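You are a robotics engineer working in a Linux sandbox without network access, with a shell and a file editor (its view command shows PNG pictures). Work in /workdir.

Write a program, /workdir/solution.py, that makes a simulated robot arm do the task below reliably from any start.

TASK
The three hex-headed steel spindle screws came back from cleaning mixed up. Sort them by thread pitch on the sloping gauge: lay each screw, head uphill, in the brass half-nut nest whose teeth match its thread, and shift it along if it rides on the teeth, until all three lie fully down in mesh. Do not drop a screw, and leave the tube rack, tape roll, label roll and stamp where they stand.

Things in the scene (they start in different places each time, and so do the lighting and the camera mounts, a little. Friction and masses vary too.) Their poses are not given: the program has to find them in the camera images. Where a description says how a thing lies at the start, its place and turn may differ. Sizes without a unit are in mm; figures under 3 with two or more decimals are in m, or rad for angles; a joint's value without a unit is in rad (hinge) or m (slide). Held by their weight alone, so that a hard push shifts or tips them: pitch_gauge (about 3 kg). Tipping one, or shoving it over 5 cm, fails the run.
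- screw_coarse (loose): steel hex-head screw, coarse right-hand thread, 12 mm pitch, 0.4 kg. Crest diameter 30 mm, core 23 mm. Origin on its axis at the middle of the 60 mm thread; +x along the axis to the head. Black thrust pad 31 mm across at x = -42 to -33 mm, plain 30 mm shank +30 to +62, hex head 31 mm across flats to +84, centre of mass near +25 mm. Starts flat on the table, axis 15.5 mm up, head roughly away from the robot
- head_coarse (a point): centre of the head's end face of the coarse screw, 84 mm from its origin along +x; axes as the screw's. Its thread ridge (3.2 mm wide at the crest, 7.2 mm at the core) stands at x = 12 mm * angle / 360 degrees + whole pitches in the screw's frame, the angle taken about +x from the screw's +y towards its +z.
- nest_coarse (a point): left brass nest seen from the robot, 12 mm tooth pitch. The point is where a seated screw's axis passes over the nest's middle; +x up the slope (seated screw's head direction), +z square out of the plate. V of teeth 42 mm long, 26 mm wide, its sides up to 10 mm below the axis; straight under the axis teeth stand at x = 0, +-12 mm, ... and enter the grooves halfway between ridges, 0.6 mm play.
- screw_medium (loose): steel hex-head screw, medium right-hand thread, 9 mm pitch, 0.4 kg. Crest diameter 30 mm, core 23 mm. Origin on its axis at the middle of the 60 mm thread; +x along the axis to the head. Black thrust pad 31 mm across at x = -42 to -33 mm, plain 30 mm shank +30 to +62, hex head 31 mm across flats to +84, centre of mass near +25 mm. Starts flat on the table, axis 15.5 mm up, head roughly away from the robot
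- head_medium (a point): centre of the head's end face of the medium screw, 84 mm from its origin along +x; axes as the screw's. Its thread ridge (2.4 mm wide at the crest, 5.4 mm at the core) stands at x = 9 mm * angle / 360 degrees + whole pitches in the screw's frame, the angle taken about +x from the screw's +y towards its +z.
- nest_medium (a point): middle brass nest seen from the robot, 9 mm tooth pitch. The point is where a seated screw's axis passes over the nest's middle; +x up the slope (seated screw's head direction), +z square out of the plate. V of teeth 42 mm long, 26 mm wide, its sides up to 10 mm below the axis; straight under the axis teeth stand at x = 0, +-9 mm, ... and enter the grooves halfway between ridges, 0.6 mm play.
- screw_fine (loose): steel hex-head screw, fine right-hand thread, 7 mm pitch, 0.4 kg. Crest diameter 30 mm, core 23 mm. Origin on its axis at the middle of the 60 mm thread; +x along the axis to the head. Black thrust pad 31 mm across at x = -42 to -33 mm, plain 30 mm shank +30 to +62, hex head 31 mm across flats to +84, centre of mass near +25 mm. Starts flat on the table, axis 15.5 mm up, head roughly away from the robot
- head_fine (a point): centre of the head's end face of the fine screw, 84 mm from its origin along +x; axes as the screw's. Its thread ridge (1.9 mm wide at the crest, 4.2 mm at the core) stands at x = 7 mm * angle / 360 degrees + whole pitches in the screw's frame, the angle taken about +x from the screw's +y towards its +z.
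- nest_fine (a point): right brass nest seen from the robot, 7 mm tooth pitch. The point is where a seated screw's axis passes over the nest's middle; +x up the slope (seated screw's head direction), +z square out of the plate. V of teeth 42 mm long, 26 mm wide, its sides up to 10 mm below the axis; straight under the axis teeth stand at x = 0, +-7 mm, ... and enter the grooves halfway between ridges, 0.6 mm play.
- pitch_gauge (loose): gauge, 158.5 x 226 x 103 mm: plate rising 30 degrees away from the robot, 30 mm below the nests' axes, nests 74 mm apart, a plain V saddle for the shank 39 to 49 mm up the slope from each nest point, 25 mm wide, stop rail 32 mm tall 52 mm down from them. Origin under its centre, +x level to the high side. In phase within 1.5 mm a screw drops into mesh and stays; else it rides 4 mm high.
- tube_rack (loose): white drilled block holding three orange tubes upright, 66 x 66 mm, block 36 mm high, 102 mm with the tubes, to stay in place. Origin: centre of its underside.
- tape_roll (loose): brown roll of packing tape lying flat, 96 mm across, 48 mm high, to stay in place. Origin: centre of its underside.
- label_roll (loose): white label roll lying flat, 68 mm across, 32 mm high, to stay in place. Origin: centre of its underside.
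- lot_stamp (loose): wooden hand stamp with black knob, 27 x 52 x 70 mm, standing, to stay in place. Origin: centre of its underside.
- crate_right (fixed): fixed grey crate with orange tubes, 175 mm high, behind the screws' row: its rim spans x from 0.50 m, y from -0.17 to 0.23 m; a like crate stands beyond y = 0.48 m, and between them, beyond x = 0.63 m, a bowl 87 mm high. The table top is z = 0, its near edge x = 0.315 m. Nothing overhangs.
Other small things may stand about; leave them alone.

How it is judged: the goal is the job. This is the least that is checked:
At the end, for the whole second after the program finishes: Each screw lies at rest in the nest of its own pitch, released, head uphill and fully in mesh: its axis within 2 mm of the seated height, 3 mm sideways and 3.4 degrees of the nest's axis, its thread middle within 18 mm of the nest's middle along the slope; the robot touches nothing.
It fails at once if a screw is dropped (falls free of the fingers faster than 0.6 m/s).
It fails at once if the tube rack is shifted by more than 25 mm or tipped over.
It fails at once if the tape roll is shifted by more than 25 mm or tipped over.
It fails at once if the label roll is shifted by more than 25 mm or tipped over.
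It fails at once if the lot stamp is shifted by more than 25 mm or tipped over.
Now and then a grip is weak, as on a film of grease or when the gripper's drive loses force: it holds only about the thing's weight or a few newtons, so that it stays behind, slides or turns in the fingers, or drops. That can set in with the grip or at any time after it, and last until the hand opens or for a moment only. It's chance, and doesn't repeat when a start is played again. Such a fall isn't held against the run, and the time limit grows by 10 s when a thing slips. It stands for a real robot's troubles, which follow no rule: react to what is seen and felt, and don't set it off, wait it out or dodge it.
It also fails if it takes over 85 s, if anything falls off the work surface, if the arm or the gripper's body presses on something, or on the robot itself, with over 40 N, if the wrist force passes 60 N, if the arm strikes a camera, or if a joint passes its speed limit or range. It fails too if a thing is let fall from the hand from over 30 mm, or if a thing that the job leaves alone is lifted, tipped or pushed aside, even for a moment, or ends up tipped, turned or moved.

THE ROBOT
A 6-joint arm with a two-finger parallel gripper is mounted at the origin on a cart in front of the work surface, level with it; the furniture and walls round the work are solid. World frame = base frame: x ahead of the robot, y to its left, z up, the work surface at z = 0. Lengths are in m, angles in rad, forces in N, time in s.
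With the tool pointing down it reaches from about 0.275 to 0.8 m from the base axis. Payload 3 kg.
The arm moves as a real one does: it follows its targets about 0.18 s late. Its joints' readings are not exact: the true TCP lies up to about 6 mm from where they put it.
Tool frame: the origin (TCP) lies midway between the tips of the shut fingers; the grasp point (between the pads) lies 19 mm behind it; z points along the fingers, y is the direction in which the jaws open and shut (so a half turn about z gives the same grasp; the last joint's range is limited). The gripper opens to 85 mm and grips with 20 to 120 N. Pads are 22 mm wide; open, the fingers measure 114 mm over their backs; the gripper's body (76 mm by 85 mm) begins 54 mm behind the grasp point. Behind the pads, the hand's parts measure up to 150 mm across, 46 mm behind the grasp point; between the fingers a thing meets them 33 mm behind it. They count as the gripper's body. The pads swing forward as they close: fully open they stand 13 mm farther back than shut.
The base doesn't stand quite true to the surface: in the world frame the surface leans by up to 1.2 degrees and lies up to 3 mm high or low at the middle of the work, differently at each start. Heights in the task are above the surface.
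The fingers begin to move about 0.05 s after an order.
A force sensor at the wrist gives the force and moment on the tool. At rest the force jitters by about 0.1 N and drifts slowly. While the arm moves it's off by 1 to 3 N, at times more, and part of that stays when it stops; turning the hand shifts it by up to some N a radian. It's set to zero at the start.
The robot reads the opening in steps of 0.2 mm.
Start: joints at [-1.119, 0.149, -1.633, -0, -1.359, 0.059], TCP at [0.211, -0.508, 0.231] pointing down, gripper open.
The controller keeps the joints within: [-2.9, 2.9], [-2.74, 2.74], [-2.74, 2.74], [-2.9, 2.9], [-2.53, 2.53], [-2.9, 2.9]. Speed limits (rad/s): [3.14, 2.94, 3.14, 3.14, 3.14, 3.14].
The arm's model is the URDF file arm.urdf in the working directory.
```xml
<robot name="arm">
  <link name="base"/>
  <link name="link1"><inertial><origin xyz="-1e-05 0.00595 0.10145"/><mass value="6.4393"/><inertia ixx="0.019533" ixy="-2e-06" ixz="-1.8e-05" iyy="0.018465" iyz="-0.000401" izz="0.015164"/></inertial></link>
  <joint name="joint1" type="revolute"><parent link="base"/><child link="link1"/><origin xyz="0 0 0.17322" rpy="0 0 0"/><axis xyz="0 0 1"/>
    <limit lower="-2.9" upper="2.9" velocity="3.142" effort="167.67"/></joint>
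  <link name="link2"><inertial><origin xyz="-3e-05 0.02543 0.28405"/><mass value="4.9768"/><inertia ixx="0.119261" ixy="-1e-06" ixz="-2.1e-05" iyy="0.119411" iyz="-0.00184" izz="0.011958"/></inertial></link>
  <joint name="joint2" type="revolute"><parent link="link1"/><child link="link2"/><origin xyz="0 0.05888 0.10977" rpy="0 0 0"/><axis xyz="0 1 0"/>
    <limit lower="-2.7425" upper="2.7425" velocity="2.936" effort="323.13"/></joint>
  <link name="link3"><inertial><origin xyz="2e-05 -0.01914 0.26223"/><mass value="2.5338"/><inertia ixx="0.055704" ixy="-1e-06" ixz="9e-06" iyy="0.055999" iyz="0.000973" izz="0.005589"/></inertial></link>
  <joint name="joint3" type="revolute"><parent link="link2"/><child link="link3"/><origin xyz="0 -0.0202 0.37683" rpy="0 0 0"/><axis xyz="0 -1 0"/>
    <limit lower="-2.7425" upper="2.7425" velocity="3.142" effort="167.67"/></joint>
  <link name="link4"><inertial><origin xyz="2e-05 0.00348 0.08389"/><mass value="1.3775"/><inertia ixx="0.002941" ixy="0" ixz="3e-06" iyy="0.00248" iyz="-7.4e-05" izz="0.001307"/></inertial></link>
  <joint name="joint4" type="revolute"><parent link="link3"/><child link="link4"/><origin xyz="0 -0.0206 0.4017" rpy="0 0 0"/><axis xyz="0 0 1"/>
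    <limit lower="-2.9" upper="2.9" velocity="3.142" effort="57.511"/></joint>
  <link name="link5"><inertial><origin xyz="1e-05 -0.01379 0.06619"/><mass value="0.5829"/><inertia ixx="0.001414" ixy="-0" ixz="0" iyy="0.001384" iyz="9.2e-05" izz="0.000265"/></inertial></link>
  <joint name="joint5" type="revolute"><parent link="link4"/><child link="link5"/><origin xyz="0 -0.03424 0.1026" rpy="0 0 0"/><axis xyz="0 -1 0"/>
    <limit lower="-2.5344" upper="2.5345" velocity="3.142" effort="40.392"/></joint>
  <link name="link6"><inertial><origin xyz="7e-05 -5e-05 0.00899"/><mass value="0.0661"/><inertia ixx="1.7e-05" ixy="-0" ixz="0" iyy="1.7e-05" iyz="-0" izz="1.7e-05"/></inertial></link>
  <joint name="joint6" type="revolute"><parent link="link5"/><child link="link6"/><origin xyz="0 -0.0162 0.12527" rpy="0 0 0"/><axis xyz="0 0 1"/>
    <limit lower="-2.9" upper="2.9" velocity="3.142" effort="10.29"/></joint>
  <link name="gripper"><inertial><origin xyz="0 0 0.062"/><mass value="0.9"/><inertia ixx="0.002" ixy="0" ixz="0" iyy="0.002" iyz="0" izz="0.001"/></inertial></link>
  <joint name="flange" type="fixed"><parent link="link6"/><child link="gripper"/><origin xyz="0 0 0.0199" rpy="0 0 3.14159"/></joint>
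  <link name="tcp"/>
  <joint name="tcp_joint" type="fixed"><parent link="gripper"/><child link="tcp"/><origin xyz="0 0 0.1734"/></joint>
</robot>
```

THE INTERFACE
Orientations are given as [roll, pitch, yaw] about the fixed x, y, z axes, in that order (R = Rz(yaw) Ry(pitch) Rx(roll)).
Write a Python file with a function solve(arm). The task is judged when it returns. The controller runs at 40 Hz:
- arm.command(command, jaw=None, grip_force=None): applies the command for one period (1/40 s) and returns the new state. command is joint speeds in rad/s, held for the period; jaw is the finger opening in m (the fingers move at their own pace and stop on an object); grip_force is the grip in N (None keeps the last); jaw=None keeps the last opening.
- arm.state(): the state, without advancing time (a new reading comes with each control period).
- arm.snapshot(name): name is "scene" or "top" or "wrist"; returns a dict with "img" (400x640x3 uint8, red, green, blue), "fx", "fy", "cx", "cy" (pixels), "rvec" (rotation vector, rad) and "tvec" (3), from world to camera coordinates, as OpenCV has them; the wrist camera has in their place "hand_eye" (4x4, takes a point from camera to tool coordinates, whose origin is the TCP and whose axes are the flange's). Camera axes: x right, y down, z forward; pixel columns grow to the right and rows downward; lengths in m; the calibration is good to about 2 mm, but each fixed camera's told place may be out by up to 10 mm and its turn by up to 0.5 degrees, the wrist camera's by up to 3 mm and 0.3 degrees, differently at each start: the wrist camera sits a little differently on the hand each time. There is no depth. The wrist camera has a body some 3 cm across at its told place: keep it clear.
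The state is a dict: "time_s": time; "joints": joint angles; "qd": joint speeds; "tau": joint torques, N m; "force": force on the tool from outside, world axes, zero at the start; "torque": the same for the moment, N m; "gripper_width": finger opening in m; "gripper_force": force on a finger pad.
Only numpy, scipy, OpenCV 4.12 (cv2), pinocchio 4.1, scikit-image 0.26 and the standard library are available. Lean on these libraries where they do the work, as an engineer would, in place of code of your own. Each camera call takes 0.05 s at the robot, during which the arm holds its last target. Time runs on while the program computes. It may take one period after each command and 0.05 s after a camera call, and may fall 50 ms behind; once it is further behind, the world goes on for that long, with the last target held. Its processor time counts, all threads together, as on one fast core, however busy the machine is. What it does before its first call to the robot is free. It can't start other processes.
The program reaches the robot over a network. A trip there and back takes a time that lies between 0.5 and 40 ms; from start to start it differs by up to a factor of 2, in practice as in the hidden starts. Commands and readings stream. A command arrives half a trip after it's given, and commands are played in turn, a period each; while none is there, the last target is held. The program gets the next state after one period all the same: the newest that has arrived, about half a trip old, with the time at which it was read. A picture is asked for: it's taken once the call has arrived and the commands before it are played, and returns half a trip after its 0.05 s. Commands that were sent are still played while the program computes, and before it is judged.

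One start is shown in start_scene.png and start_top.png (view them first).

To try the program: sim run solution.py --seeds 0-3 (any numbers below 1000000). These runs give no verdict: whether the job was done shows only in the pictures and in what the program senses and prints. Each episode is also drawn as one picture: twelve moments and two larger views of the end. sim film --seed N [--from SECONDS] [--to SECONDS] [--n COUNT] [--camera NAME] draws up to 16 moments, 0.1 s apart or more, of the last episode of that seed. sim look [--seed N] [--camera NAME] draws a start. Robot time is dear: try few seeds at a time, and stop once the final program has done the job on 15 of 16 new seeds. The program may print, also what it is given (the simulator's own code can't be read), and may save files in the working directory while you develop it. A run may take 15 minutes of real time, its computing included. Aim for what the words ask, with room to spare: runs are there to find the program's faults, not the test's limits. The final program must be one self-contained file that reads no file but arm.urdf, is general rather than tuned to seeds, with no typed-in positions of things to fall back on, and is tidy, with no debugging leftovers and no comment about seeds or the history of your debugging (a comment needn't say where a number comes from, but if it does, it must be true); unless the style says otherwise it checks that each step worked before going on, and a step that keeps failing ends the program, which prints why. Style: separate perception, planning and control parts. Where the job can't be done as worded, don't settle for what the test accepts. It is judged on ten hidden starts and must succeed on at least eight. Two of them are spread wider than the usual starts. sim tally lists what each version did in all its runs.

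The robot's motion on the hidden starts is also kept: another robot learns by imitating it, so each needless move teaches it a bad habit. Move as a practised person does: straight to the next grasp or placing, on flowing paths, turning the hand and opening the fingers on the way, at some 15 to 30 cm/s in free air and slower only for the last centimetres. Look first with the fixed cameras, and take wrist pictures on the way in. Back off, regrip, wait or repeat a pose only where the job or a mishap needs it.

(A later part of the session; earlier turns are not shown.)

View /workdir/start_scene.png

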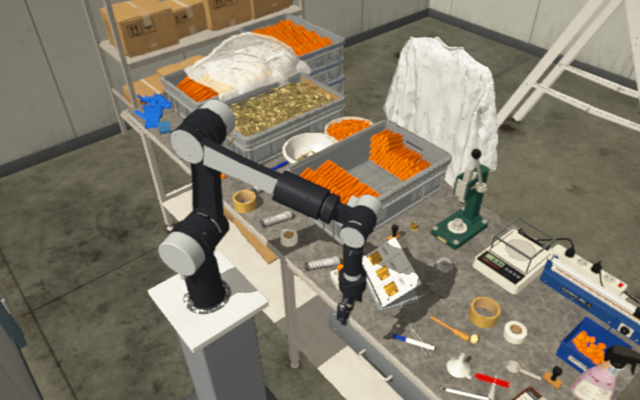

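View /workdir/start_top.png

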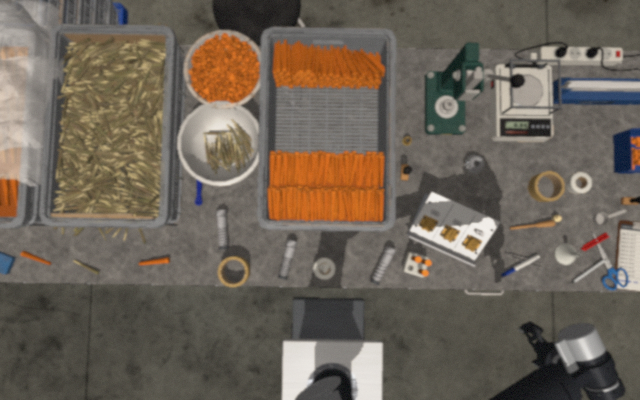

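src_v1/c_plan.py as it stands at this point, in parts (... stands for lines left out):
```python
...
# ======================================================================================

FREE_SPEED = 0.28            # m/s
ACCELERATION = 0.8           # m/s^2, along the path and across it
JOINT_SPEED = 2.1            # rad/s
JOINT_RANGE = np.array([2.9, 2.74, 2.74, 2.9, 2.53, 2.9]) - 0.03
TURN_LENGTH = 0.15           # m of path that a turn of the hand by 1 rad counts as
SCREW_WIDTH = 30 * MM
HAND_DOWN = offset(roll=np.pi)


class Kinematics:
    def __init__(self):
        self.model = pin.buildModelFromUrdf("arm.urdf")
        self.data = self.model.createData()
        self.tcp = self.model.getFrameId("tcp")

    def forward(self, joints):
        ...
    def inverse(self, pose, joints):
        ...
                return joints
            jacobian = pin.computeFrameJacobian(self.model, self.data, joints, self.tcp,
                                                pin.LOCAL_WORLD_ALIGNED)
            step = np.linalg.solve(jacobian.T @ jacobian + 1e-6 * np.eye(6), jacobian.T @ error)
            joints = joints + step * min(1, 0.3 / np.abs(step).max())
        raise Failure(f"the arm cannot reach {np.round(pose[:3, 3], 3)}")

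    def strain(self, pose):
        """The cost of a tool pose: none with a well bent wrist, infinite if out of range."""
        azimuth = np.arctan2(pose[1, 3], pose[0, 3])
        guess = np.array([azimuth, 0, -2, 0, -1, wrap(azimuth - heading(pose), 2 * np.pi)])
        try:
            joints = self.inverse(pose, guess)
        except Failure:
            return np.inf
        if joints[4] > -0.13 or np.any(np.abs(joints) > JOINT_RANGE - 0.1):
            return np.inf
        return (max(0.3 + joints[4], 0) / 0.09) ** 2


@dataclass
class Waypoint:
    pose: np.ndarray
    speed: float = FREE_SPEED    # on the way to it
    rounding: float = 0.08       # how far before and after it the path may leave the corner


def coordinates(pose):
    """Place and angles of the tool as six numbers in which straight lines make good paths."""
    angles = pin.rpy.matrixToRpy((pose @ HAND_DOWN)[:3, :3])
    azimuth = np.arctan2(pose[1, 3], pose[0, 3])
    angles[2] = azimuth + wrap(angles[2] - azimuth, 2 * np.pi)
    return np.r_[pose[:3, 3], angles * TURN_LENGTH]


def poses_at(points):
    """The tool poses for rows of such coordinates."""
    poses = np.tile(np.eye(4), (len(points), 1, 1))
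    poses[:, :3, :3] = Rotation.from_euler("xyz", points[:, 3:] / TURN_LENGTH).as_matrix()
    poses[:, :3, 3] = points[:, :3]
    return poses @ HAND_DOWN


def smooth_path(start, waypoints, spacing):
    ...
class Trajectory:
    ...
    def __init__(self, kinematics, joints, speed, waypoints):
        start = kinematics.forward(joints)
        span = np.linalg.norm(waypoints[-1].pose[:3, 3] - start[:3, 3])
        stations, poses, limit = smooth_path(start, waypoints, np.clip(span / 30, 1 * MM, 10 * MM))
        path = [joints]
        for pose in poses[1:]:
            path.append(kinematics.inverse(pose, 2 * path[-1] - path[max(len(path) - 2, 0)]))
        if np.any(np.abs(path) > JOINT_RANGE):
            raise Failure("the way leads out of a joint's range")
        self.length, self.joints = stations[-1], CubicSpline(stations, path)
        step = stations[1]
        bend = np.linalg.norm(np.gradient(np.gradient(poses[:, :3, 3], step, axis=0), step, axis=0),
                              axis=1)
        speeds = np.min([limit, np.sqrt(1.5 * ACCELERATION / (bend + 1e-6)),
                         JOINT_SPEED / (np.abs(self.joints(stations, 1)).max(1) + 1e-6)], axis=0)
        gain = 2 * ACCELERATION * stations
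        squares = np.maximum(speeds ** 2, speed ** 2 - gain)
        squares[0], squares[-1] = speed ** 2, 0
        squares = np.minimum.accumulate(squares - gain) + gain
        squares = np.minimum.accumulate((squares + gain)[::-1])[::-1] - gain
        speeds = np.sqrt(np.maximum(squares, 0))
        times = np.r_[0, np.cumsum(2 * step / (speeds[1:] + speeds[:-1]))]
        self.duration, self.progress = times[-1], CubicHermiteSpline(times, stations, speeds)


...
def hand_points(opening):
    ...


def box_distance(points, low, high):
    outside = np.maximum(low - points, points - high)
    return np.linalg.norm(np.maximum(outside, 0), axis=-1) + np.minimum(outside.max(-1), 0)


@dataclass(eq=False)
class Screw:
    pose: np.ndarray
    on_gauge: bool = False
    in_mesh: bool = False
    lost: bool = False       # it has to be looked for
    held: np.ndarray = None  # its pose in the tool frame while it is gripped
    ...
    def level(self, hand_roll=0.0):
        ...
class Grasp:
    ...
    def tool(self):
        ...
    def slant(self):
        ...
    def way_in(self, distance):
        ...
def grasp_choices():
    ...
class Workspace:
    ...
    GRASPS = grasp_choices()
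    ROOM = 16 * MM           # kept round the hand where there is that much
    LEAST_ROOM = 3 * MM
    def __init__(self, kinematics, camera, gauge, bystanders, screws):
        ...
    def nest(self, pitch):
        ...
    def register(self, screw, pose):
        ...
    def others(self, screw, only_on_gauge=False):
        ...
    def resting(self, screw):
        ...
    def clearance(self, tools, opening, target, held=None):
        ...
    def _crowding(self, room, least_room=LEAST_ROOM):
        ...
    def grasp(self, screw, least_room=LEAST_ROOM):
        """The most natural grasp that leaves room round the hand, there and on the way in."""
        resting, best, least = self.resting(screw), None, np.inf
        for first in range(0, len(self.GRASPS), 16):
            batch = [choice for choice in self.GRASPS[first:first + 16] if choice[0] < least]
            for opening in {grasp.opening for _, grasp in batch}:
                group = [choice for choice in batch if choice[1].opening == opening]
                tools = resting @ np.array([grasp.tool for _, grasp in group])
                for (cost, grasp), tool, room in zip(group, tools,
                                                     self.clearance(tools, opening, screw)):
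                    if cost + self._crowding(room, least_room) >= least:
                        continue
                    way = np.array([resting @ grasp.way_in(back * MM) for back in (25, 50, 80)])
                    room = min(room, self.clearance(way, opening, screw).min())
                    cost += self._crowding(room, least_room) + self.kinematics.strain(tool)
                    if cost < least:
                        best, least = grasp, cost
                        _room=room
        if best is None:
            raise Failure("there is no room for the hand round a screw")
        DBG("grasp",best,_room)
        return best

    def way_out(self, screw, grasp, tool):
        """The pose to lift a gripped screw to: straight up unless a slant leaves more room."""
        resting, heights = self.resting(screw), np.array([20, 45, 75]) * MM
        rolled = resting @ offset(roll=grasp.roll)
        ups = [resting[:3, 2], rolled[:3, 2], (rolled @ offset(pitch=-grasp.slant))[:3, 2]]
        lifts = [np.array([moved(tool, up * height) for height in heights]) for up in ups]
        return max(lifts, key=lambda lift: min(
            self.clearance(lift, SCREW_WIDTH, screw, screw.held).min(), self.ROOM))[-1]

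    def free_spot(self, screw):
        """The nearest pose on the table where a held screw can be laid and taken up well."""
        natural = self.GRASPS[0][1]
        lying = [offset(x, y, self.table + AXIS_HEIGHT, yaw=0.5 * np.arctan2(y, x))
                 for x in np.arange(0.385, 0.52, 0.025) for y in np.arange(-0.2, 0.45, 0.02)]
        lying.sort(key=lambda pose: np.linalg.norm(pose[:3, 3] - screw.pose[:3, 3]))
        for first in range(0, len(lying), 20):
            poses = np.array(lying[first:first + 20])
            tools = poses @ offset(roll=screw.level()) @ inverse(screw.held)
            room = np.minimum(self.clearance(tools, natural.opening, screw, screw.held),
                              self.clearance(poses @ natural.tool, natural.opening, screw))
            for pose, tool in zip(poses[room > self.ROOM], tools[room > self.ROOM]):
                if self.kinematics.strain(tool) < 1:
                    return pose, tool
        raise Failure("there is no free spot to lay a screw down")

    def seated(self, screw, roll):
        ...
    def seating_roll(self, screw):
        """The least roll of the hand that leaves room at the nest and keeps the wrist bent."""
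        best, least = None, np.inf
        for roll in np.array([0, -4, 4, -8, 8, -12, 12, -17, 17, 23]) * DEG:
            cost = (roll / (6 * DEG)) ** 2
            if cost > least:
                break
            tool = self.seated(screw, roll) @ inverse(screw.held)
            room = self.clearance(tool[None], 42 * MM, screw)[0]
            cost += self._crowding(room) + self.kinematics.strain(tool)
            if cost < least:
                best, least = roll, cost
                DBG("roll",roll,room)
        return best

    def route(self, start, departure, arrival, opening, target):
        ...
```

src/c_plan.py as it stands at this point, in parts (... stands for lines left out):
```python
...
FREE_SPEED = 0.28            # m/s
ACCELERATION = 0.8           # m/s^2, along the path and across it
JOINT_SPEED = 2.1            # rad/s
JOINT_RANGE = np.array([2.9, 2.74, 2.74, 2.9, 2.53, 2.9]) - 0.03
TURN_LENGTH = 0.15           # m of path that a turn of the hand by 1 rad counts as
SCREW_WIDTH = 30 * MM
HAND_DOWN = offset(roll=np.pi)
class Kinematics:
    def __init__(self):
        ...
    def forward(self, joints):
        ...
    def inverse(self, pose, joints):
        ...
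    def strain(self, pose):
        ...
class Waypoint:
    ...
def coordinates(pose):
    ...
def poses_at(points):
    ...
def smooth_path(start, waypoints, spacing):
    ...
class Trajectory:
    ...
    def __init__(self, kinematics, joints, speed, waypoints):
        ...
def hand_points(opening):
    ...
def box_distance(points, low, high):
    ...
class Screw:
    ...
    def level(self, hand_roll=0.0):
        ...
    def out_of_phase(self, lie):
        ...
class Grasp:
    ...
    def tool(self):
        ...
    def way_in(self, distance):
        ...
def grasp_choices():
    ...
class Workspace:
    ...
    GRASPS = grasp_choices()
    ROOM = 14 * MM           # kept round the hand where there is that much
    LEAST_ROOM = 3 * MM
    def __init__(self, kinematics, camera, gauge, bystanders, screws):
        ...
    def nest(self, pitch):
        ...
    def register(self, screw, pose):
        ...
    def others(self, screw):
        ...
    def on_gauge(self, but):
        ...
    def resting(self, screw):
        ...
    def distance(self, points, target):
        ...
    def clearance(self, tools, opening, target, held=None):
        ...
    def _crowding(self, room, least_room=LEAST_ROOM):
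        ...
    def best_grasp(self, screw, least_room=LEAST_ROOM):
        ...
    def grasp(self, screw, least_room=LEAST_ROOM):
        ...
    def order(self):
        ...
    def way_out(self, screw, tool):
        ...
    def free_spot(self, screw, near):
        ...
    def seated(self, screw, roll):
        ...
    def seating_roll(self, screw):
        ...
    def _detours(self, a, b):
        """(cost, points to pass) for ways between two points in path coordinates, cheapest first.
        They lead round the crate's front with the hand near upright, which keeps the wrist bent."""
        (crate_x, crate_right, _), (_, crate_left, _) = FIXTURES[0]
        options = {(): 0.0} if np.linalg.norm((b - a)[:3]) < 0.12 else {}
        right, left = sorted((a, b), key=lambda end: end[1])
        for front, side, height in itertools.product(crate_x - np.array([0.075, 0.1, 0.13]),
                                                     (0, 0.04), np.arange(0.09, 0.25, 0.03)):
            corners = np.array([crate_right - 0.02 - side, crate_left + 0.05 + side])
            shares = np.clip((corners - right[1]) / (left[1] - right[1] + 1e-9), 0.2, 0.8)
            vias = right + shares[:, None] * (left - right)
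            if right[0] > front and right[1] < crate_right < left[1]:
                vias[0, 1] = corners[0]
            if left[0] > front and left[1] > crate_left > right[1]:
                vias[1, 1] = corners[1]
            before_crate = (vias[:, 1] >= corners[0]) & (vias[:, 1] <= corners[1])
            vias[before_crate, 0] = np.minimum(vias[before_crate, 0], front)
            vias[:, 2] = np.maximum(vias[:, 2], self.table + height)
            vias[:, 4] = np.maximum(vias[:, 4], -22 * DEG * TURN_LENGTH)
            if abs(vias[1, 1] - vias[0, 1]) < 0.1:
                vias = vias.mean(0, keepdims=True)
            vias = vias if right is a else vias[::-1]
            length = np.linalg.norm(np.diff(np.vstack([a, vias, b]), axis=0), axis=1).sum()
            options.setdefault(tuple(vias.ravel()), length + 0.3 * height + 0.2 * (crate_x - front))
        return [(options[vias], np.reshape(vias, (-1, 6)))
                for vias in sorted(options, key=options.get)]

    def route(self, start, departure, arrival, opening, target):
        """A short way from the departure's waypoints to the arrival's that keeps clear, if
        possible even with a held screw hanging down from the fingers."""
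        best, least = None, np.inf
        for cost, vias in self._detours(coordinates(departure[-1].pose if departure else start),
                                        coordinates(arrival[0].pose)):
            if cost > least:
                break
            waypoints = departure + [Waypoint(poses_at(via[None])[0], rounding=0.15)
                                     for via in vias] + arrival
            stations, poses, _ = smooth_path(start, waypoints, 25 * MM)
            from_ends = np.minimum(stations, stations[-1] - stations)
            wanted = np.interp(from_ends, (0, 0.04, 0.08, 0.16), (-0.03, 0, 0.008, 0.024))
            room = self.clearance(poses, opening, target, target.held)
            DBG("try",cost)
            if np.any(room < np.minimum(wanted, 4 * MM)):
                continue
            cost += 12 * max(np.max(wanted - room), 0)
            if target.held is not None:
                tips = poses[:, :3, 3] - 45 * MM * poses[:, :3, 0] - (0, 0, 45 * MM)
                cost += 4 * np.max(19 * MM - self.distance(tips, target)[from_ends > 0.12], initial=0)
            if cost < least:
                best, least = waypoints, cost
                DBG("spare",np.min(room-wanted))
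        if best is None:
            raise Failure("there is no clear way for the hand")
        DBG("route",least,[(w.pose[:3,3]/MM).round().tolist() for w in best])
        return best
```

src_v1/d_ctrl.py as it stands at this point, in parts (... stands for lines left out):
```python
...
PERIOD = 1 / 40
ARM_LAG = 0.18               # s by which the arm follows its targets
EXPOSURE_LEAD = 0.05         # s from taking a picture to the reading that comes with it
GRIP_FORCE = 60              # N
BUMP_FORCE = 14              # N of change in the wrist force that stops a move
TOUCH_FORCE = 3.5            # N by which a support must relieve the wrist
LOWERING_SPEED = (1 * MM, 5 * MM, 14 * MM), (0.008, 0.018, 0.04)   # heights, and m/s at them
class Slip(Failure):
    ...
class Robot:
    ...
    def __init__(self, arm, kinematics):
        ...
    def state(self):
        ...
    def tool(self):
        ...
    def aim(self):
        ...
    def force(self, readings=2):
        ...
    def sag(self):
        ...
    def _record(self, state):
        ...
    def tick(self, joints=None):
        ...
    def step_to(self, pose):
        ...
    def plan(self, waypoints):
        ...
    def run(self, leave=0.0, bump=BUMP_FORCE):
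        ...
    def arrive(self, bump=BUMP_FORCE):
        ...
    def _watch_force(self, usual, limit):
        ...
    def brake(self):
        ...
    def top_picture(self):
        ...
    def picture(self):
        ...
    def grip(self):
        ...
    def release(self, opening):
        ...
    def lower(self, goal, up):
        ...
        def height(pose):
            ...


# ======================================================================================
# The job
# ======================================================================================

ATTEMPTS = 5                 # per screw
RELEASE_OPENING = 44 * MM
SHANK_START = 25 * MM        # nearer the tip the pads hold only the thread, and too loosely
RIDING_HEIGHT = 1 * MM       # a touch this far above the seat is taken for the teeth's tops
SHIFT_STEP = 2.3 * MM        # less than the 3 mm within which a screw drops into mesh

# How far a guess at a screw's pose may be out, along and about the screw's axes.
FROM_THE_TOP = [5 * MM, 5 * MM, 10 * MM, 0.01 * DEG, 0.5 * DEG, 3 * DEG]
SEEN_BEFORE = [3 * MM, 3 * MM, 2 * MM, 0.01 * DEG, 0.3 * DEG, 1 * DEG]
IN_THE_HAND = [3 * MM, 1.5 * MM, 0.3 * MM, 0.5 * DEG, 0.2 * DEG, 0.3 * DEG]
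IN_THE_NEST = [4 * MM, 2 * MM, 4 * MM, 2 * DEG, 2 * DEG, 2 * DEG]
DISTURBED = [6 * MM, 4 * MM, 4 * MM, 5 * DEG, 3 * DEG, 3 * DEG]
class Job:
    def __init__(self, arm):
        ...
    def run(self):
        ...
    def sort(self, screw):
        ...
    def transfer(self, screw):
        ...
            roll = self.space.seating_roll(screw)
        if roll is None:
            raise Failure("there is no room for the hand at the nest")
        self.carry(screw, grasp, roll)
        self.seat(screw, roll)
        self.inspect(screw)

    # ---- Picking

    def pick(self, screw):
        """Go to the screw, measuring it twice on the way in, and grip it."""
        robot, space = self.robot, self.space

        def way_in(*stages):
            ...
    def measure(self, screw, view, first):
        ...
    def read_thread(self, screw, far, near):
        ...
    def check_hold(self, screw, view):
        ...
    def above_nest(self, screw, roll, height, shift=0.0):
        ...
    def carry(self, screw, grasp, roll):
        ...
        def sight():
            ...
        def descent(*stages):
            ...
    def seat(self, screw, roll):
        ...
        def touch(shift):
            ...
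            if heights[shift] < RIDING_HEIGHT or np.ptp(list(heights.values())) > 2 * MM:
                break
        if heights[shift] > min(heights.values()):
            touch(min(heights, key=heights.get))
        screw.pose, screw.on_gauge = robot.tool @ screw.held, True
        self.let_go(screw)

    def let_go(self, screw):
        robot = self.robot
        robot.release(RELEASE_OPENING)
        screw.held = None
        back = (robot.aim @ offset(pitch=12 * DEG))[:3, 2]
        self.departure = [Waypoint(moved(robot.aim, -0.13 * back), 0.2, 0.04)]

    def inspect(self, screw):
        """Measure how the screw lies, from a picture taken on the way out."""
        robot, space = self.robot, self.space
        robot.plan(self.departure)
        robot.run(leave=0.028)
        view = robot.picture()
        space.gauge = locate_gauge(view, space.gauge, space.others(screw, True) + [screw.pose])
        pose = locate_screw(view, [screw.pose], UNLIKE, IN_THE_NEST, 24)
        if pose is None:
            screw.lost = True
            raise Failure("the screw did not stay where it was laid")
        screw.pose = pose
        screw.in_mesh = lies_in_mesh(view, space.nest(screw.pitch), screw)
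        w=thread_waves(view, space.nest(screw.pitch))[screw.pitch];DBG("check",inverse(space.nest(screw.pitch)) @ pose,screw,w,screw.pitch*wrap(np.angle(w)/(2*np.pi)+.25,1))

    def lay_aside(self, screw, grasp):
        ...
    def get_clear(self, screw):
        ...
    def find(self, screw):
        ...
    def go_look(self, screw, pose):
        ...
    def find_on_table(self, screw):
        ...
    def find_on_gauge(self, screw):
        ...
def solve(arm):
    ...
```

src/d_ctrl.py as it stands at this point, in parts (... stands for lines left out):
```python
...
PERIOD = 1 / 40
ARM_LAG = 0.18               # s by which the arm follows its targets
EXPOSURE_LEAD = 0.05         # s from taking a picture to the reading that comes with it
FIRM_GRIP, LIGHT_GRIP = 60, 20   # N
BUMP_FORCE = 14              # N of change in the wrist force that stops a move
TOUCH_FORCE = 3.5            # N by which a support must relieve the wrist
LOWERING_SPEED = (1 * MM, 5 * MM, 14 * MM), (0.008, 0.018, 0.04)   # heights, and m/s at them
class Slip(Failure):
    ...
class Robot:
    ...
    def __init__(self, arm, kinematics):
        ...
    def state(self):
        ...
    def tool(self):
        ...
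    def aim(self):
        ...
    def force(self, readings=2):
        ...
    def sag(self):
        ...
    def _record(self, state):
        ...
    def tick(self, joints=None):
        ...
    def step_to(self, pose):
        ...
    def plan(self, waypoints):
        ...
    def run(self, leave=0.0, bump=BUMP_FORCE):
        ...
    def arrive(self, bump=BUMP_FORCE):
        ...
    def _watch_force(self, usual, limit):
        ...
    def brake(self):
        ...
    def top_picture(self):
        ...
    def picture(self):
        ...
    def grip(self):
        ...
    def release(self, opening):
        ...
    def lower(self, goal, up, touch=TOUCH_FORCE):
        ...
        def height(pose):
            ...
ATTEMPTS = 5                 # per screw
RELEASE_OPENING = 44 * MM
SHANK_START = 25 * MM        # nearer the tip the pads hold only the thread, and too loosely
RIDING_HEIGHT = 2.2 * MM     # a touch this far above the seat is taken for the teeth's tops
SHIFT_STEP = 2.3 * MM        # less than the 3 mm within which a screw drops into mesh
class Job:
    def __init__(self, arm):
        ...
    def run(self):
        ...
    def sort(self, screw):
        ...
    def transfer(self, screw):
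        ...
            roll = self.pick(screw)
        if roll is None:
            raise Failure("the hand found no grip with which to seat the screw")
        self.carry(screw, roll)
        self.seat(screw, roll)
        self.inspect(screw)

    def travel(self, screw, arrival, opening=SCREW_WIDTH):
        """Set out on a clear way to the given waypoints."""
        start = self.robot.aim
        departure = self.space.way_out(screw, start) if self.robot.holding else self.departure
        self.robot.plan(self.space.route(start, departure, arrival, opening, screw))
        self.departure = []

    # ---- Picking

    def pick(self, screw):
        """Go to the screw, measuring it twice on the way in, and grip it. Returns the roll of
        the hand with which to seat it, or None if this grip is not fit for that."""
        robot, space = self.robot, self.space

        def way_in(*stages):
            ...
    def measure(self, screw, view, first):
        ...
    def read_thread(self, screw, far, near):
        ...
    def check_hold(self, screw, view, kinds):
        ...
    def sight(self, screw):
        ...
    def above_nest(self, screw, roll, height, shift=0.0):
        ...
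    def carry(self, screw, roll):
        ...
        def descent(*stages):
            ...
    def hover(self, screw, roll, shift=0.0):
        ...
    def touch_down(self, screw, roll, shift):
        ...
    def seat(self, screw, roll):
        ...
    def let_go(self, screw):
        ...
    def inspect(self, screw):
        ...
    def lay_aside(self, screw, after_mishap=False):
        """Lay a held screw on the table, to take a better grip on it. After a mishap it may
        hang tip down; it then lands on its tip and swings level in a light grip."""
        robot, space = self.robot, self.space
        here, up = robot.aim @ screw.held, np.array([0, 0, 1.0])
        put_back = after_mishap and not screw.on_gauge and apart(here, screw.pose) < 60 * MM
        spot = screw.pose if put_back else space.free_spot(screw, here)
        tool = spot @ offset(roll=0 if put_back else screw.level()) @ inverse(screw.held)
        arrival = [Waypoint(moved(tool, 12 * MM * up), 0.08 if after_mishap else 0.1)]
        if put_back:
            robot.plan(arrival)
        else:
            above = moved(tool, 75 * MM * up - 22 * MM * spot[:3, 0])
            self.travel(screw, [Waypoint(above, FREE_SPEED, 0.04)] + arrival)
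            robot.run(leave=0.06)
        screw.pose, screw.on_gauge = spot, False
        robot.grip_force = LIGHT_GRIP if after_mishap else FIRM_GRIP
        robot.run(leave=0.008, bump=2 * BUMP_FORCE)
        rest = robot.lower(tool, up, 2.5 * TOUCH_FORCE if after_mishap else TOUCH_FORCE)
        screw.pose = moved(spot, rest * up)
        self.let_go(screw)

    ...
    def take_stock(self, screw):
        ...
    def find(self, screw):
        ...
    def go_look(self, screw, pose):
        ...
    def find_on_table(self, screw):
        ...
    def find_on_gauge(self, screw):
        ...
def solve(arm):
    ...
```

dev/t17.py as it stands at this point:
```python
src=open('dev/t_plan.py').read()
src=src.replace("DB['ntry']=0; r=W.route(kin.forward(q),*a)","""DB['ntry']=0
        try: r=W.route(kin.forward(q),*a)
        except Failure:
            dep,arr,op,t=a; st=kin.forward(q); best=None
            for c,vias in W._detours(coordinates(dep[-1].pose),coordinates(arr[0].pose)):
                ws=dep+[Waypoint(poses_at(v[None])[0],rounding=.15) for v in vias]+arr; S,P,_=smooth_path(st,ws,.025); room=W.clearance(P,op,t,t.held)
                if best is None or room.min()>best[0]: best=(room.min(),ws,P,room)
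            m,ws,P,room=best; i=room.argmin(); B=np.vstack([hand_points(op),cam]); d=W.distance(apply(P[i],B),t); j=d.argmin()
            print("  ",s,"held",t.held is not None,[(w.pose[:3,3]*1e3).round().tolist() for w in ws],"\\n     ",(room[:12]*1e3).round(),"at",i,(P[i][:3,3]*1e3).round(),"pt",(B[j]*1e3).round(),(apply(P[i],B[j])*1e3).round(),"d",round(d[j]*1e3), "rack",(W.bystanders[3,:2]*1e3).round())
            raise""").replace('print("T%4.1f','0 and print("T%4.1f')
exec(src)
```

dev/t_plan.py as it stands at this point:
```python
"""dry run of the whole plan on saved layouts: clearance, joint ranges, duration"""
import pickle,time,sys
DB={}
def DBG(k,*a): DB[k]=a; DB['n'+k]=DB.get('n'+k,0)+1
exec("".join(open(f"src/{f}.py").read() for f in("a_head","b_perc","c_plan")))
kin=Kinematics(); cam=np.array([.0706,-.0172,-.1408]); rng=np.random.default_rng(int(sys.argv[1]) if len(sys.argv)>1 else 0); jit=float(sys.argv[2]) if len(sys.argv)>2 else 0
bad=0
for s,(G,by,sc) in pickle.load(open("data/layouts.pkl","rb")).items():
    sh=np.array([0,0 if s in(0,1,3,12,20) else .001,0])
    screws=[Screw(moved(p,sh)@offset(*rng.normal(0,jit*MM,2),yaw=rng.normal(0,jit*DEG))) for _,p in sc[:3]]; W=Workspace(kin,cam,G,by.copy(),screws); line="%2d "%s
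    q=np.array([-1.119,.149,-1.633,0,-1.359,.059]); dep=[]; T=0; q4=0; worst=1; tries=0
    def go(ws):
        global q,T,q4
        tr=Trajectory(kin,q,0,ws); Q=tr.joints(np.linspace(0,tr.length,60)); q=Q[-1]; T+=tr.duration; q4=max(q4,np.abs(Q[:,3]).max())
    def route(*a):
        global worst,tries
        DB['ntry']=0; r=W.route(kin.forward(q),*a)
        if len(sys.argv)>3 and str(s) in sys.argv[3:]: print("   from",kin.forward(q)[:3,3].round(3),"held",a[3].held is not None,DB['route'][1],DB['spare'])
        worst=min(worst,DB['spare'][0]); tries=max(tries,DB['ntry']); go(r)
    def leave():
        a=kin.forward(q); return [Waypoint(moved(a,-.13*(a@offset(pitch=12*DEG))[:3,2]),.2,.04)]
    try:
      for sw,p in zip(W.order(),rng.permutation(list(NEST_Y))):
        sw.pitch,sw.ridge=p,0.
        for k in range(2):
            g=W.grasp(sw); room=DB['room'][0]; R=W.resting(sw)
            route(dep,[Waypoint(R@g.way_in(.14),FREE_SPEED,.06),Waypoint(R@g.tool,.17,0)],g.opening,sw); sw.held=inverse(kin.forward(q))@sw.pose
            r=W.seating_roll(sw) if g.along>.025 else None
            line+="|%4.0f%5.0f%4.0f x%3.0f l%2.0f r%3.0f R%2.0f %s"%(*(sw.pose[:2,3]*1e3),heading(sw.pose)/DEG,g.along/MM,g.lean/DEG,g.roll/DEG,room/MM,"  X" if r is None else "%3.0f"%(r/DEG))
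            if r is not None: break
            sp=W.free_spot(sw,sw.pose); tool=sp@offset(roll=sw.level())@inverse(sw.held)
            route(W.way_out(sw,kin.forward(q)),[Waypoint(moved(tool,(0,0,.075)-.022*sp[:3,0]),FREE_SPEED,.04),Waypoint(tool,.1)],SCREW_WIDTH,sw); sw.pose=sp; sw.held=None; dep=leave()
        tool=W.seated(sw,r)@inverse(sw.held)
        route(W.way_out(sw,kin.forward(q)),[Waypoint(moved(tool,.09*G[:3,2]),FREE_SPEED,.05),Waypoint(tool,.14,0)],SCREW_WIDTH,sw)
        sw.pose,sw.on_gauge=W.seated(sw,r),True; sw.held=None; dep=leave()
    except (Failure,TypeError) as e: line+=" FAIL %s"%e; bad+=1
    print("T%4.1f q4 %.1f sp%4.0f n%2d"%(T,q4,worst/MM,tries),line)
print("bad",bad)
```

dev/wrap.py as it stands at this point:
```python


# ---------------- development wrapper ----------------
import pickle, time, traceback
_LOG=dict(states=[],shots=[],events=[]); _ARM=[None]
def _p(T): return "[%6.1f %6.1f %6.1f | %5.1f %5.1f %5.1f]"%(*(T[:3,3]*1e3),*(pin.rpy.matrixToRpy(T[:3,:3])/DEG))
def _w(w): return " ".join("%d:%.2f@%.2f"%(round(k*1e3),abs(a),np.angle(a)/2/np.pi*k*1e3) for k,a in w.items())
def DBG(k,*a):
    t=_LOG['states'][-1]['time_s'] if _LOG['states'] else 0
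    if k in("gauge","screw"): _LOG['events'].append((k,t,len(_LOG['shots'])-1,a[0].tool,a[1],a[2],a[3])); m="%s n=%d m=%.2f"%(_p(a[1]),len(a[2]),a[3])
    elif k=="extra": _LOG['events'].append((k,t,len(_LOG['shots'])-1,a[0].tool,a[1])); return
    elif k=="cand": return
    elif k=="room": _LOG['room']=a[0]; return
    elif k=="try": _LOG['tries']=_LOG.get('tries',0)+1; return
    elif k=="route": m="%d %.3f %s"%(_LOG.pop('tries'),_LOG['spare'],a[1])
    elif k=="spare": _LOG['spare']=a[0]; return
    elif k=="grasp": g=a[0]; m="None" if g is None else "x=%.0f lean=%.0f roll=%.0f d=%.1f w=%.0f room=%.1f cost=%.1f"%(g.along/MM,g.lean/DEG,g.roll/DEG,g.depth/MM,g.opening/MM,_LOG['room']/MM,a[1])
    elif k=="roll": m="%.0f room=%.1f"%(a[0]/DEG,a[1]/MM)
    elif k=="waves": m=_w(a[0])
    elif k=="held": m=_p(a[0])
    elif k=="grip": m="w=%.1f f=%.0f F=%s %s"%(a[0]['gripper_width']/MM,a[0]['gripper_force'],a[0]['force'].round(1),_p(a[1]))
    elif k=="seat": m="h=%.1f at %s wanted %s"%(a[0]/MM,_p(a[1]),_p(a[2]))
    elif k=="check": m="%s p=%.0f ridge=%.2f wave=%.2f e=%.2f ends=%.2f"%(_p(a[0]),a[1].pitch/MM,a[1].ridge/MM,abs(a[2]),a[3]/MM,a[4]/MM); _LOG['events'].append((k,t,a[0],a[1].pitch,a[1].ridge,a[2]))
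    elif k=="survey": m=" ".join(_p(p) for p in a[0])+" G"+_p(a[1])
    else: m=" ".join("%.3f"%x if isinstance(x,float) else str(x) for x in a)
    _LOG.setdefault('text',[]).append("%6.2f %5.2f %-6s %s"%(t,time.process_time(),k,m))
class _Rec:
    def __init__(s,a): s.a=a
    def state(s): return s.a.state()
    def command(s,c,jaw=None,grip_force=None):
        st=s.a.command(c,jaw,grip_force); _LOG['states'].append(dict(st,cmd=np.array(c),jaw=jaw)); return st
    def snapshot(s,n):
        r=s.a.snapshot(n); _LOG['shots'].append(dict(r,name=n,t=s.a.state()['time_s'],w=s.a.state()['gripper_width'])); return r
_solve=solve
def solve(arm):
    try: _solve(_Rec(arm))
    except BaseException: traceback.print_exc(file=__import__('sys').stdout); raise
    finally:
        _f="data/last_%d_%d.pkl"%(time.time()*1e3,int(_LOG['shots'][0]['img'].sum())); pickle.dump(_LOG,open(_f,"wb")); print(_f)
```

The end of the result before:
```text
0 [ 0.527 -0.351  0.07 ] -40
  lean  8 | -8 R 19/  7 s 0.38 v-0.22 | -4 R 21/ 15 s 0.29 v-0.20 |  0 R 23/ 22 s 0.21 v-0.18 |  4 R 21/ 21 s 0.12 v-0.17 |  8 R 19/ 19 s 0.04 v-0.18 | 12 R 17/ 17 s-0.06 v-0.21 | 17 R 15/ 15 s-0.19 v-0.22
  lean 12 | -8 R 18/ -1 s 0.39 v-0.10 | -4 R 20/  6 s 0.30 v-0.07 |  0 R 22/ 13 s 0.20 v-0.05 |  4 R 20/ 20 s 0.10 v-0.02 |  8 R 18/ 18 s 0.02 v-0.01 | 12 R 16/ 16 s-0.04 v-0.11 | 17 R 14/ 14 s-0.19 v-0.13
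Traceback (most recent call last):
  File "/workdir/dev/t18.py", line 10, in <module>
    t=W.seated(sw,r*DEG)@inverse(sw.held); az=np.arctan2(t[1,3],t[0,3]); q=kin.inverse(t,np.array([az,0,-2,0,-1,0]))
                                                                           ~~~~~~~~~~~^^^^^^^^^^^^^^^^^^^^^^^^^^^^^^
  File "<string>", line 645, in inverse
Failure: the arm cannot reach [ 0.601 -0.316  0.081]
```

```bash
cd /workdir; python - <<'E'
exec(open('dev/ed.py').read())
s=open('src/c_plan.py').read()
s=between(s,'    def strain(self','@dataclass\nclass Waypoint','''    def follow(self, poses, joints):
        """The joint angles along closely spaced poses, starting from the given ones."""
        path = [self.inverse(poses[0], joints)]
        for pose in poses[1:]:
            path.append(self.inverse(pose, 2 * path[-1] - path[max(len(path) - 2, 0)]))
        if np.any(np.abs(path) > JOINT_RANGE):
            raise Failure("the way leads out of a joint's range")
        return np.array(path)

    def strain(self, pose, up=UP):
        """The cost of coming down to a tool pose against the direction `up`: none if the wrist
        stays well bent, infinite if it would straighten or a joint would leave its range."""
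        above = moved(pose, 0.09 * up)
        start = poses_at(upright(coordinates(moved(pose, 0.12 * up))[None]))[0]
        azimuth = np.arctan2(pose[1, 3], pose[0, 3])
        guess = np.array([azimuth, 0, -2, 0, -1, wrap(azimuth - heading(pose), 2 * np.pi)])
        try:
            path = self.follow(smooth_path(start, [Waypoint(above), Waypoint(pose)], 0.02)[1], guess)
        except Failure:
            return np.inf
        bend, twist = -path[:, 4].max(), np.abs(path[:, 3]).max()
        DBG("strain",bend,twist)
        if bend < 0.1:
            return np.inf
        return (max(0.3 - bend, 0) / 0.08) ** 2 + (max(twist - 1.6, 0) / 0.3) ** 2


''')
s=sub(s,'''def poses_at(points):''','''def upright(points):
    """Rows of such coordinates, with the hand leaning back little enough to bend the wrist."""
    points[:, 4] = np.maximum(points[:, 4], -22 * DEG * TURN_LENGTH)
    return points


def poses_at(points):''')
s=sub(s,"HAND_DOWN = offset(roll=np.pi)\n","HAND_DOWN = offset(roll=np.pi)\nUP = np.array([0, 0, 1.0])\n")
s=between(s,"        path = [joints]\n        for pose in poses[1:]","        self.length, self.joints","")
s=sub(s,"self.length, self.joints = stations[-1], CubicSpline(stations, path)","self.length = stations[-1]\n        self.joints = CubicSpline(stations, kinematics.follow(poses, joints))")
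s=sub(s,'''            vias[:, 4] = np.maximum(vias[:, 4], -22 * DEG * TURN_LENGTH)
''','')
s=sub(s,"vias = right + shares[:, None] * (left - right)","vias = upright(right + shares[:, None] * (left - right))")
s=sub(s,"np.minimum(wanted, 4 * MM)","np.minimum(wanted - 5 * MM, 3 * MM)")
s=between(s,'    def way_out(self','    def free_spot','''    def way_out(self, screw, tool, rise, opening):
        """The waypoint that takes the hand, with the screw or without, out of where the screw
        lies: straight up unless a slant leaves more room."""
        ways = [self.resting(screw)[:3, 2], -tool[:3, 2], -(tool @ offset(pitch=14 * DEG))[:3, 2]]
        lifts = [np.array([moved(tool, way * rise * k / 4) for k in (1, 2, 3, 4)]) for way in ways]
        lift = max(lifts, key=lambda lift: min(
            self.clearance(lift, opening, screw, screw.held).min(), self.ROOM))
        return [Waypoint(lift[-1], 0.22, 0.05)]

''')
s=sub(s,'''            room = self.clearance(tool[None], 42 * MM, screw)[0]
            cost += self._crowding(room) + self.kinematics.strain(tool)
''','''            way = np.array([moved(tool, height * up) for height in (0, 0.03, 0.06, 0.09)])
            room = self.clearance(way, RELEASE_OPENING, screw).min()
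            cost += self._crowding(room) + self.kinematics.strain(tool, up)
''')
s=sub(s,'''        best, least = None, np.inf
        for roll in np.array([0, -4''','''        up, best, least = self.gauge[:3, 2], None, np.inf
        for roll in np.array([0, -4''')
s=sub(s,"SCREW_WIDTH = 30 * MM\n","SCREW_WIDTH = 30 * MM\nRELEASE_OPENING = 44 * MM\n")
s=sub(s,'''                    cost += self._crowding(room, least_room) + self.kinematics.strain(tool)
                    if cost < least:
''','''                    cost += self._crowding(room, least_room)
                    if cost < least:
                        cost += self.kinematics.strain(tool, resting[:3, 2])
                    if cost < least:
''')
open('src/c_plan.py','w').write(s)

s=open('src/d_ctrl.py').read()
s=sub(s,"RELEASE_OPENING = 44 * MM\n","")
s=between(s,"    def travel(self","    # ---- Picking",'''    def travel(self, screw, arrival, opening=SCREW_WIDTH):
        """Set out on a clear way to the given waypoints, lifting a gripped screw first."""
        space, start = self.space, self.robot.aim
        if self.robot.holding:
            rise = 75 * MM - np.linalg.norm(middle(start @ screw.held) - middle(screw.pose))
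            self.departure = space.way_out(screw, start, rise, opening) if rise > 15 * MM else []
        self.robot.plan(space.route(start, self.departure, arrival, opening, screw))
        self.departure = []

''')
s=between(s,"    def let_go(self","    def inspect",'''    def let_go(self, screw):
        self.robot.release(RELEASE_OPENING)
        screw.held = None
        self.departure = self.space.way_out(screw, self.robot.aim, 0.105, RELEASE_OPENING)

''')
s=sub(s,"robot.run(leave=0.028)","robot.run(leave=0.02)")
s=sub(s,"here, up = robot.aim @ screw.held, np.array([0, 0, 1.0])","here = robot.aim @ screw.held")
s=sub(s,"12 * MM * up","12 * MM * UP"); s=sub(s,"75 * MM * up","75 * MM * UP"); s=sub(s,"robot.lower(tool, up,","robot.lower(tool, UP,"); s=sub(s,"rest * up)","rest * UP)")
open('src/d_ctrl.py','w').write(s)
s=open('dev/t_plan.py').read()
s=s.replace("W.way_out(sw,kin.forward(q))","W.way_out(sw,kin.forward(q),.075,.03)")
s=sub(s,"a=kin.forward(q); return [Waypoint(moved(a,-.13*(a@offset(pitch=12*DEG))[:3,2]),.2,.04)]","return W.way_out(sw,kin.forward(q),.105,.044)")
s=sub(s,"q4=max(q4,np.abs(Q[:,3]).max())","q4=max(q4,np.abs(Q[:,3]).max()); DB['q5']=min(DB['q5'],-Q[:,4].max())")
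s=sub(s,"dep=[]; T=0;","dep=[]; T=0; DB['q5']=1;")
s=sub(s,'''q4 %.1f sp%4.0f n%2d"%(T,q4,''','''q4 %.1f q5 %.2f sp%4.0f n%2d"%(T,q4,DB['q5'],''')
open('dev/t_plan.py','w').write(s)
s=open('dev/wrap.py').read()
s=sub(s,'elif k=="cand"','elif k in("cand","strain")')
open('dev/wrap.py','w').write(s)
E
python dev/t_plan.py | cut -c1-200; for k in 1 2 3; do python dev/t_plan.py $k 6 | grep -E "FAIL|bad|q4 2\.[3-9]|q5 (0.0|-)"; done
```

```text
T19.1 q4 1.7 q5 0.25 sp   5 n26  0 | 403  132   0 x 30 l16 r  0 R15  -4| 415  460   7 x 35 l 8 r 16 R13   4| 460 -185 -42 x 35 l 8 r 16 R 6  -4
T19.8 q4 0.9 q5 0.33 sp   1 n27  1 | 387 -169  -7 x 35 l12 r -4 R13   0| 391  211  21 x 35 l 8 r  0 R24   0| 535  276   0 x 35 l 3 r-20 R13   0
T18.2 q4 1.4 q5 0.22 sp  -1 n27  2 | 425 -176 -28 x 35 l 8 r  0 R 9   4| 389  161 -14 x 35 l12 r  4 R14  -4| 448  243  21 x 30 l16 r -4 R12   8
T20.7 q4 1.1 q5 0.27 sp   7 n27  3 | 405 -157 -42 x 30 l16 r -4 R10   0| 407  194  28 x 35 l12 r  0 R13   0| 393  451  42 x 35 l 8 r  0 R33   4
T19.5 q4 1.4 q5 0.26 sp  -1 n13  4 | 405 -171 -28 x 35 l 8 r  4 R13   4| 389  179 -21 x 35 l12 r  0 R13  -8| 387  433   0 x 35 l 8 r  0 R20   0
T19.1 q4 1.1 q5 0.25 sp  -3 n22  5 | 403 -120  14 x 30 l12 r -4 R14   8| 402  129 -14 x 35 l16 r  8 R14   4| 507  273   0 x 35 l 3 r-20 R12   0
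T20.3 q4 0.5 q5 0.23 sp   1 n31  6 | 389 -146  28 x 35 l 8 r  0 R22   0| 387  173  14 x 35 l 8 r -4 R14   4| 511  373   0 x 35 l 8 r  0 R38   4
T19.8 q4 1.2 q5 0.16 sp  -5 n23  7 | 406  -56   7 x 30 l16 r  0 R14  12| 389  210  -7 x 35 l12 r  4 R12   8| 527  323  14 x 35 l 8 r  0 R22   4
T18.4 q4 1.2 q5 0.31 sp   4 n20  8 | 386 -147 -28 x 35 l 8 r  4 R15   4| 403  105   0 x 30 l16 r  0 R15   0| 485  417   7 x 35 l 8 r 12 R12   0
T20.8 q4 0.9 q5 0.33 sp   5 n26  9 | 388  -38   7 x 35 l12 r  0 R18   0| 390  182  -7 x 35 l12 r  4 R13   4| 426  433  42 x 35 l12 r -4 R14   0
T21.1 q4 2.1 q5 0.24 sp  -4 n22 10 | 380 -140   7 x 35 l 8 r  0 R15   4| 484  377  35 x 35 l 8 r  0 R21   4| 450  236  35 x 30 l20 r -8 R 8  -8
T 2.5 q4 0.1 q5 0.53 sp  32 n 1 11 | 400 -154 -28 x 35 l16 r  0 R12  -8 FAIL there is no clear way for the hand
T20.6 q4 1.1 q5 0.27 sp  -4 n35 12 | 382  -82 -14 x 35 l12 r  0 R18  17| 490  272   7 x 35 l 3 r-20 R11   0| 536  354 -14 x 35 l 8 r  0 R39   4
T19.5 q4 0.5 q5 0.19 sp  -0 n30 13 | 376 -155  -7 x 35 l 8 r  0 R15   4| 385  156  35 x 35 l 8 r  0 R33   4| 506  366 -14 x 35 l 8 r  0 R42   4
T18.9 q4 0.9 q5 0.32 sp  -2 n23 14 | 381 -183 -49 x 35 l 8 r  0 R42   0| 389  115  14 x 35 l12 r  0 R20   0| 490  332 -21 x 35 l 8 r  0 R25   0
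T19.2 q4 1.4 q5 0.21 sp  -1 n19 15 | 378 -118  14 x 35 l 8 r  0 R16  -4| 406  133 -35 x 35 l12 r  8 R12   0| 458  405  21 x 35 l 8 r  4 R18   4
T19.8 q4 1.5 q5 0.22 sp  -1 n23 16 | 396 -105   7 x 30 l12 r  0 R14   4| 419  169  49 x 35 l12 r -4 R14  -8| 528  294  -7 x 35 l 8 r-12 R13   0
T19.2 q4 1.1 q5 0.24 sp   1 n28 17 | 374 -116 -21 x 35 l 8 r  0 R18   4| 402   77 -35 x 35 l16 r  0 R11   4| 483  287  -7 x 35 l 8 r-16 R14   4
T19.8 q4 1.5 q5 0.17 sp  -2 n27 18 | 398  -89   7 x 30 l12 r -4 R14   0| 379  187 -21 x 35 l 8 r  0 R13   4| 520  304  35 x 35 l 8 r -4 R19  -4
T18.8 q4 0.9 q5 0.11 sp  -0 n24 19 | 380 -176 -35 x 35 l 8 r -8 R12  -4| 386  165 -14 x 35 l12 r  0 R14  12| 395  438  14 x 35 l12 r  0 R14   8
T19.4 q4 0.9 q5 0.22 sp   0 n16 20 | 393  -84 -28 x 35 l12 r  4 R15   4| 397  180   7 x 30 l12 r  0 R13   4| 532  265  28 x 35 l 3 r-20 R14   0
T18.8 q4 1.5 q5 0.25 sp  -2 n28 21 | 407 -171  -7 x 30 l12 r 12 R13  -8| 400   88 -14 x 35 l16 r  4 R13   8| 553  272 -14 x 30 l 8 r-20 R 4   0
T20.6 q4 1.1 q5 0.27 sp  -4 n24 22 | 377 -115  -7 x 35 l 8 r  0 R14   0| 425  238  35 x 35 l16 r  8 R11   4| 405  442  -7 x 35 l 8 r  0 R13   0
T18.8 q4 1.4 q5 0.26 sp   3 n27 23 | 411 -195   0 x 41 l 3 r 12 R14   0| 396  121  14 x 35 l12 r  0 R13  -4| 493  334  -7 x 35 l 8 r  0 R32   4
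T18.7 q4 1.2 q5 0.27 sp   1 n22 24 | 386 -224   7 x 35 l 8 r  0 R19   4| 406  128 -14 x 30 l16 r  4 R12   4| 437  439 -21 x 35 l12 r  4 R12   0
T19.1 q4 0.8 q5 0.25 sp  -2 n36 25 | 373  -99  21 x 35 l 8 r  0 R31   4| 399   27  14 x 35 l12 r -4 R12   0| 464  326   7 x 35 l 8 r  0 R31   0
T18.6 q4 1.1 q5 0.28 sp  -1 n28 26 | 433 -160 -42 x 35 l12 r 12 R12   0| 404   57   7 x 35 l16 r -4 R12   0| 448  344  14 x 35 l 8 r  0 R41   0
T21.0 q4 1.1 q5 0.23 sp  -1 n27 27 | 405  -12 -21 x 35 l16 r  8 R13   4| 375  205 -14 x 35 l 8 r  4 R16   4| 489  412 -14 x 35 l 8 r  8 R16  -4
T19.2 q4 1.8 q5 0.22 sp  -5 n12 28 | 401 -212  28 x 35 l 8 r -4 R14   4| 405  150   7 x 35 l16 r -4 R12  -8| 472  329  -7 x 35 l 8 r  0 R26   4
T19.6 q4 0.9 q5 0.24 sp  -2 n33 29 | 395  -75   0 x 30 l12 r  0 R13   4| 379  130   7 x 35 l 8 r  0 R16   4| 530  274  -7 x 35 l 8 r-20 R 8  -4
T18.9 q4 1.1 q5 0.22 sp   1 n28 30 | 398 -153  21 x 35 l12 r  0 R15   0| 404   89   7 x 35 l16 r -4 R12   4| 477  355 -21 x 35 l 8 r  0 R49   0
T19.0 q4 0.8 q5 0.28 sp  -2 n18 31 | 422   74  35 x 35 l12 r -8 R16   8| 491  370 -14 x 35 l 8 r  0 R40   0| 453 -182 -28 x 41 l 3 r 20 R 6   0
T18.6 q4 1.7 q5 0.17 sp  -1 n30 32 | 393 -166 -21 x 35 l12 r  4 R16   4| 411   61   0 x 35 l20 r  0 R12   8| 423  458   7 x 35 l 8 r 16 R15   0
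T19.0 q4 0.9 q5 0.25 sp  -2 n26 33 | 370 -125   7 x 35 l 8 r  0 R25   4| 401  180 -28 x 35 l12 r  8 R12   4| 420  288   7 x 35 l 8 r  4 R15  -4
T23.7 q4 0.8 q5 0.25 sp   0 n26 34 | 377 -175  28 x 35 l 8 r  0 R34   0| 439  412  14 x 35 l 8 r  4 R21   0| 477  244  14 x-14 l12 r  0 R17   X| 485  300 -25 x 35 l12 r  0 R16   4
T19.3 q4 0.9 q5 0.32 sp   3 n33 35 | 409  -94 -35 x 30 l12 r  8 R13   0| 398  114 -28 x 35 l12 r  8 R15   0| 418  399  14 x 35 l 8 r  0 R25   0
T15.6 q4 0.8 q5 0.25 sp   3 n32 36 | 387 -135   0 x 35 l12 r  0 R16   8| 407  171  21 x 35 l12 r -8 R15   0| 555  313 -14 x 35 l 8 r -4 R14   0 FAIL there is no clear way for the hand
T19.2 q4 0.9 q5 0.32 sp  -1 n32 37 | 399 -196 -14 x 35 l 8 r  0 R14   0| 383  153   0 x 35 l12 r  0 R20   0| 484  349  28 x 35 l 8 r  0 R48   4
T21.4 q4 1.2 q5 0.25 sp   2 n15 38 | 405 -169 -35 x 35 l 8 r  0 R17   0| 406  109   7 x 30 l16 r  0 R15   4| 487  236   7 x-14 l16 r -4 R16   X| 505  320   0 x 35 l 8 r  0 R21   0
T18.1 q4 0.9 q5 0.24 sp  -1 n11 39 | 409 -215  -7 x 35 l 8 r  0 R19   0| 402   68 -42 x 35 l12 r  4 R12   8| 544  288  -7 x 35 l 8 r-16 R15  -4
bad 2
T19.5 q4 1.8 q5 0.26 sp  -1 n30 11 | 401 -149 -28 x 35 l16 r  4 R16  -4| 429  439  -4 x 35 l 8 r  4 R21   4| 373  226  16 x-14 l12 r 16 R 9   X| 365  180  25 x 35 l 8 r  0 R18  -4 FAIL there is no clear way for the hand
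T15.2 q4 1.4 q5 0.12 sp   0 n15 28 | 401 -221  27 x 35 l12 r  0 R17  -4| 399  151   8 x 30 l12 r -4 R13   4| 468  336  -6 x 35 l 8 r  0 R33   4 FAIL there is no clear way for the hand
T 2.7 q4 0.2 q5 0.67 sp  41 n 2 36 | 390 -131  13 x 35 l12 r  0 R18   4 FAIL there is no clear way for the hand
bad 3
T 8.3 q4 0.4 q5 0.26 sp  11 n29 11 | 396 -150 -40 x 35 l 8 r  0 R14   4| 389  229   7 x 35 l12 r 16 R12  -8 FAIL there is no clear way for the hand
T14.7 q4 1.9 q5 0.24 sp   1 n16 21 | 415 -164 -15 x 35 l 3 r 12 R11   0| 402   89 -20 x 35 l16 r  4 R12  -8| 567  273 -17 x 30 l 8 r-20 R 4   0 FAIL there is no clear way for the hand
T15.4 q4 2.3 q5 0.11 sp  -2 n14 28 | 398 -220  31 x 35 l 8 r  0 R16  -4| 401  146  -5 x 35 l16 r  4 R12   4| 476  344  -9 x 35 l 8 r  0 R41   4 FAIL there is no clear way for the hand
T 2.5 q4 0.3 q5 0.68 sp  36 n 2 36 | 393 -147 -13 x 35 l12 r  8 R13   4 FAIL there is no clear way for the hand
bad 4
T15.4 q4 1.4 q5 0.26 sp  -2 n27 11 | 388 -150 -32 x 35 l 8 r  4 R15   4| 387  216   1 x 35 l12 r  4 R12  -4| 431  429   0 x 35 l 8 r  0 R15  -4 FAIL there is no clear way for the hand
T15.0 q4 1.4 q5 0.13 sp  -1 n10 28 | 398 -212  19 x 35 l12 r  0 R15   4| 399  158  10 x 30 l12 r  0 R13  -4| 470  340 -12 x 35 l 8 r  0 R36   4 FAIL there is no clear way for the hand
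T 2.6 q4 0.1 q5 0.71 sp  34 n 2 36 | 380 -132   1 x 35 l 8 r  0 R13   0 FAIL there is no clear way for the hand
bad 3
```

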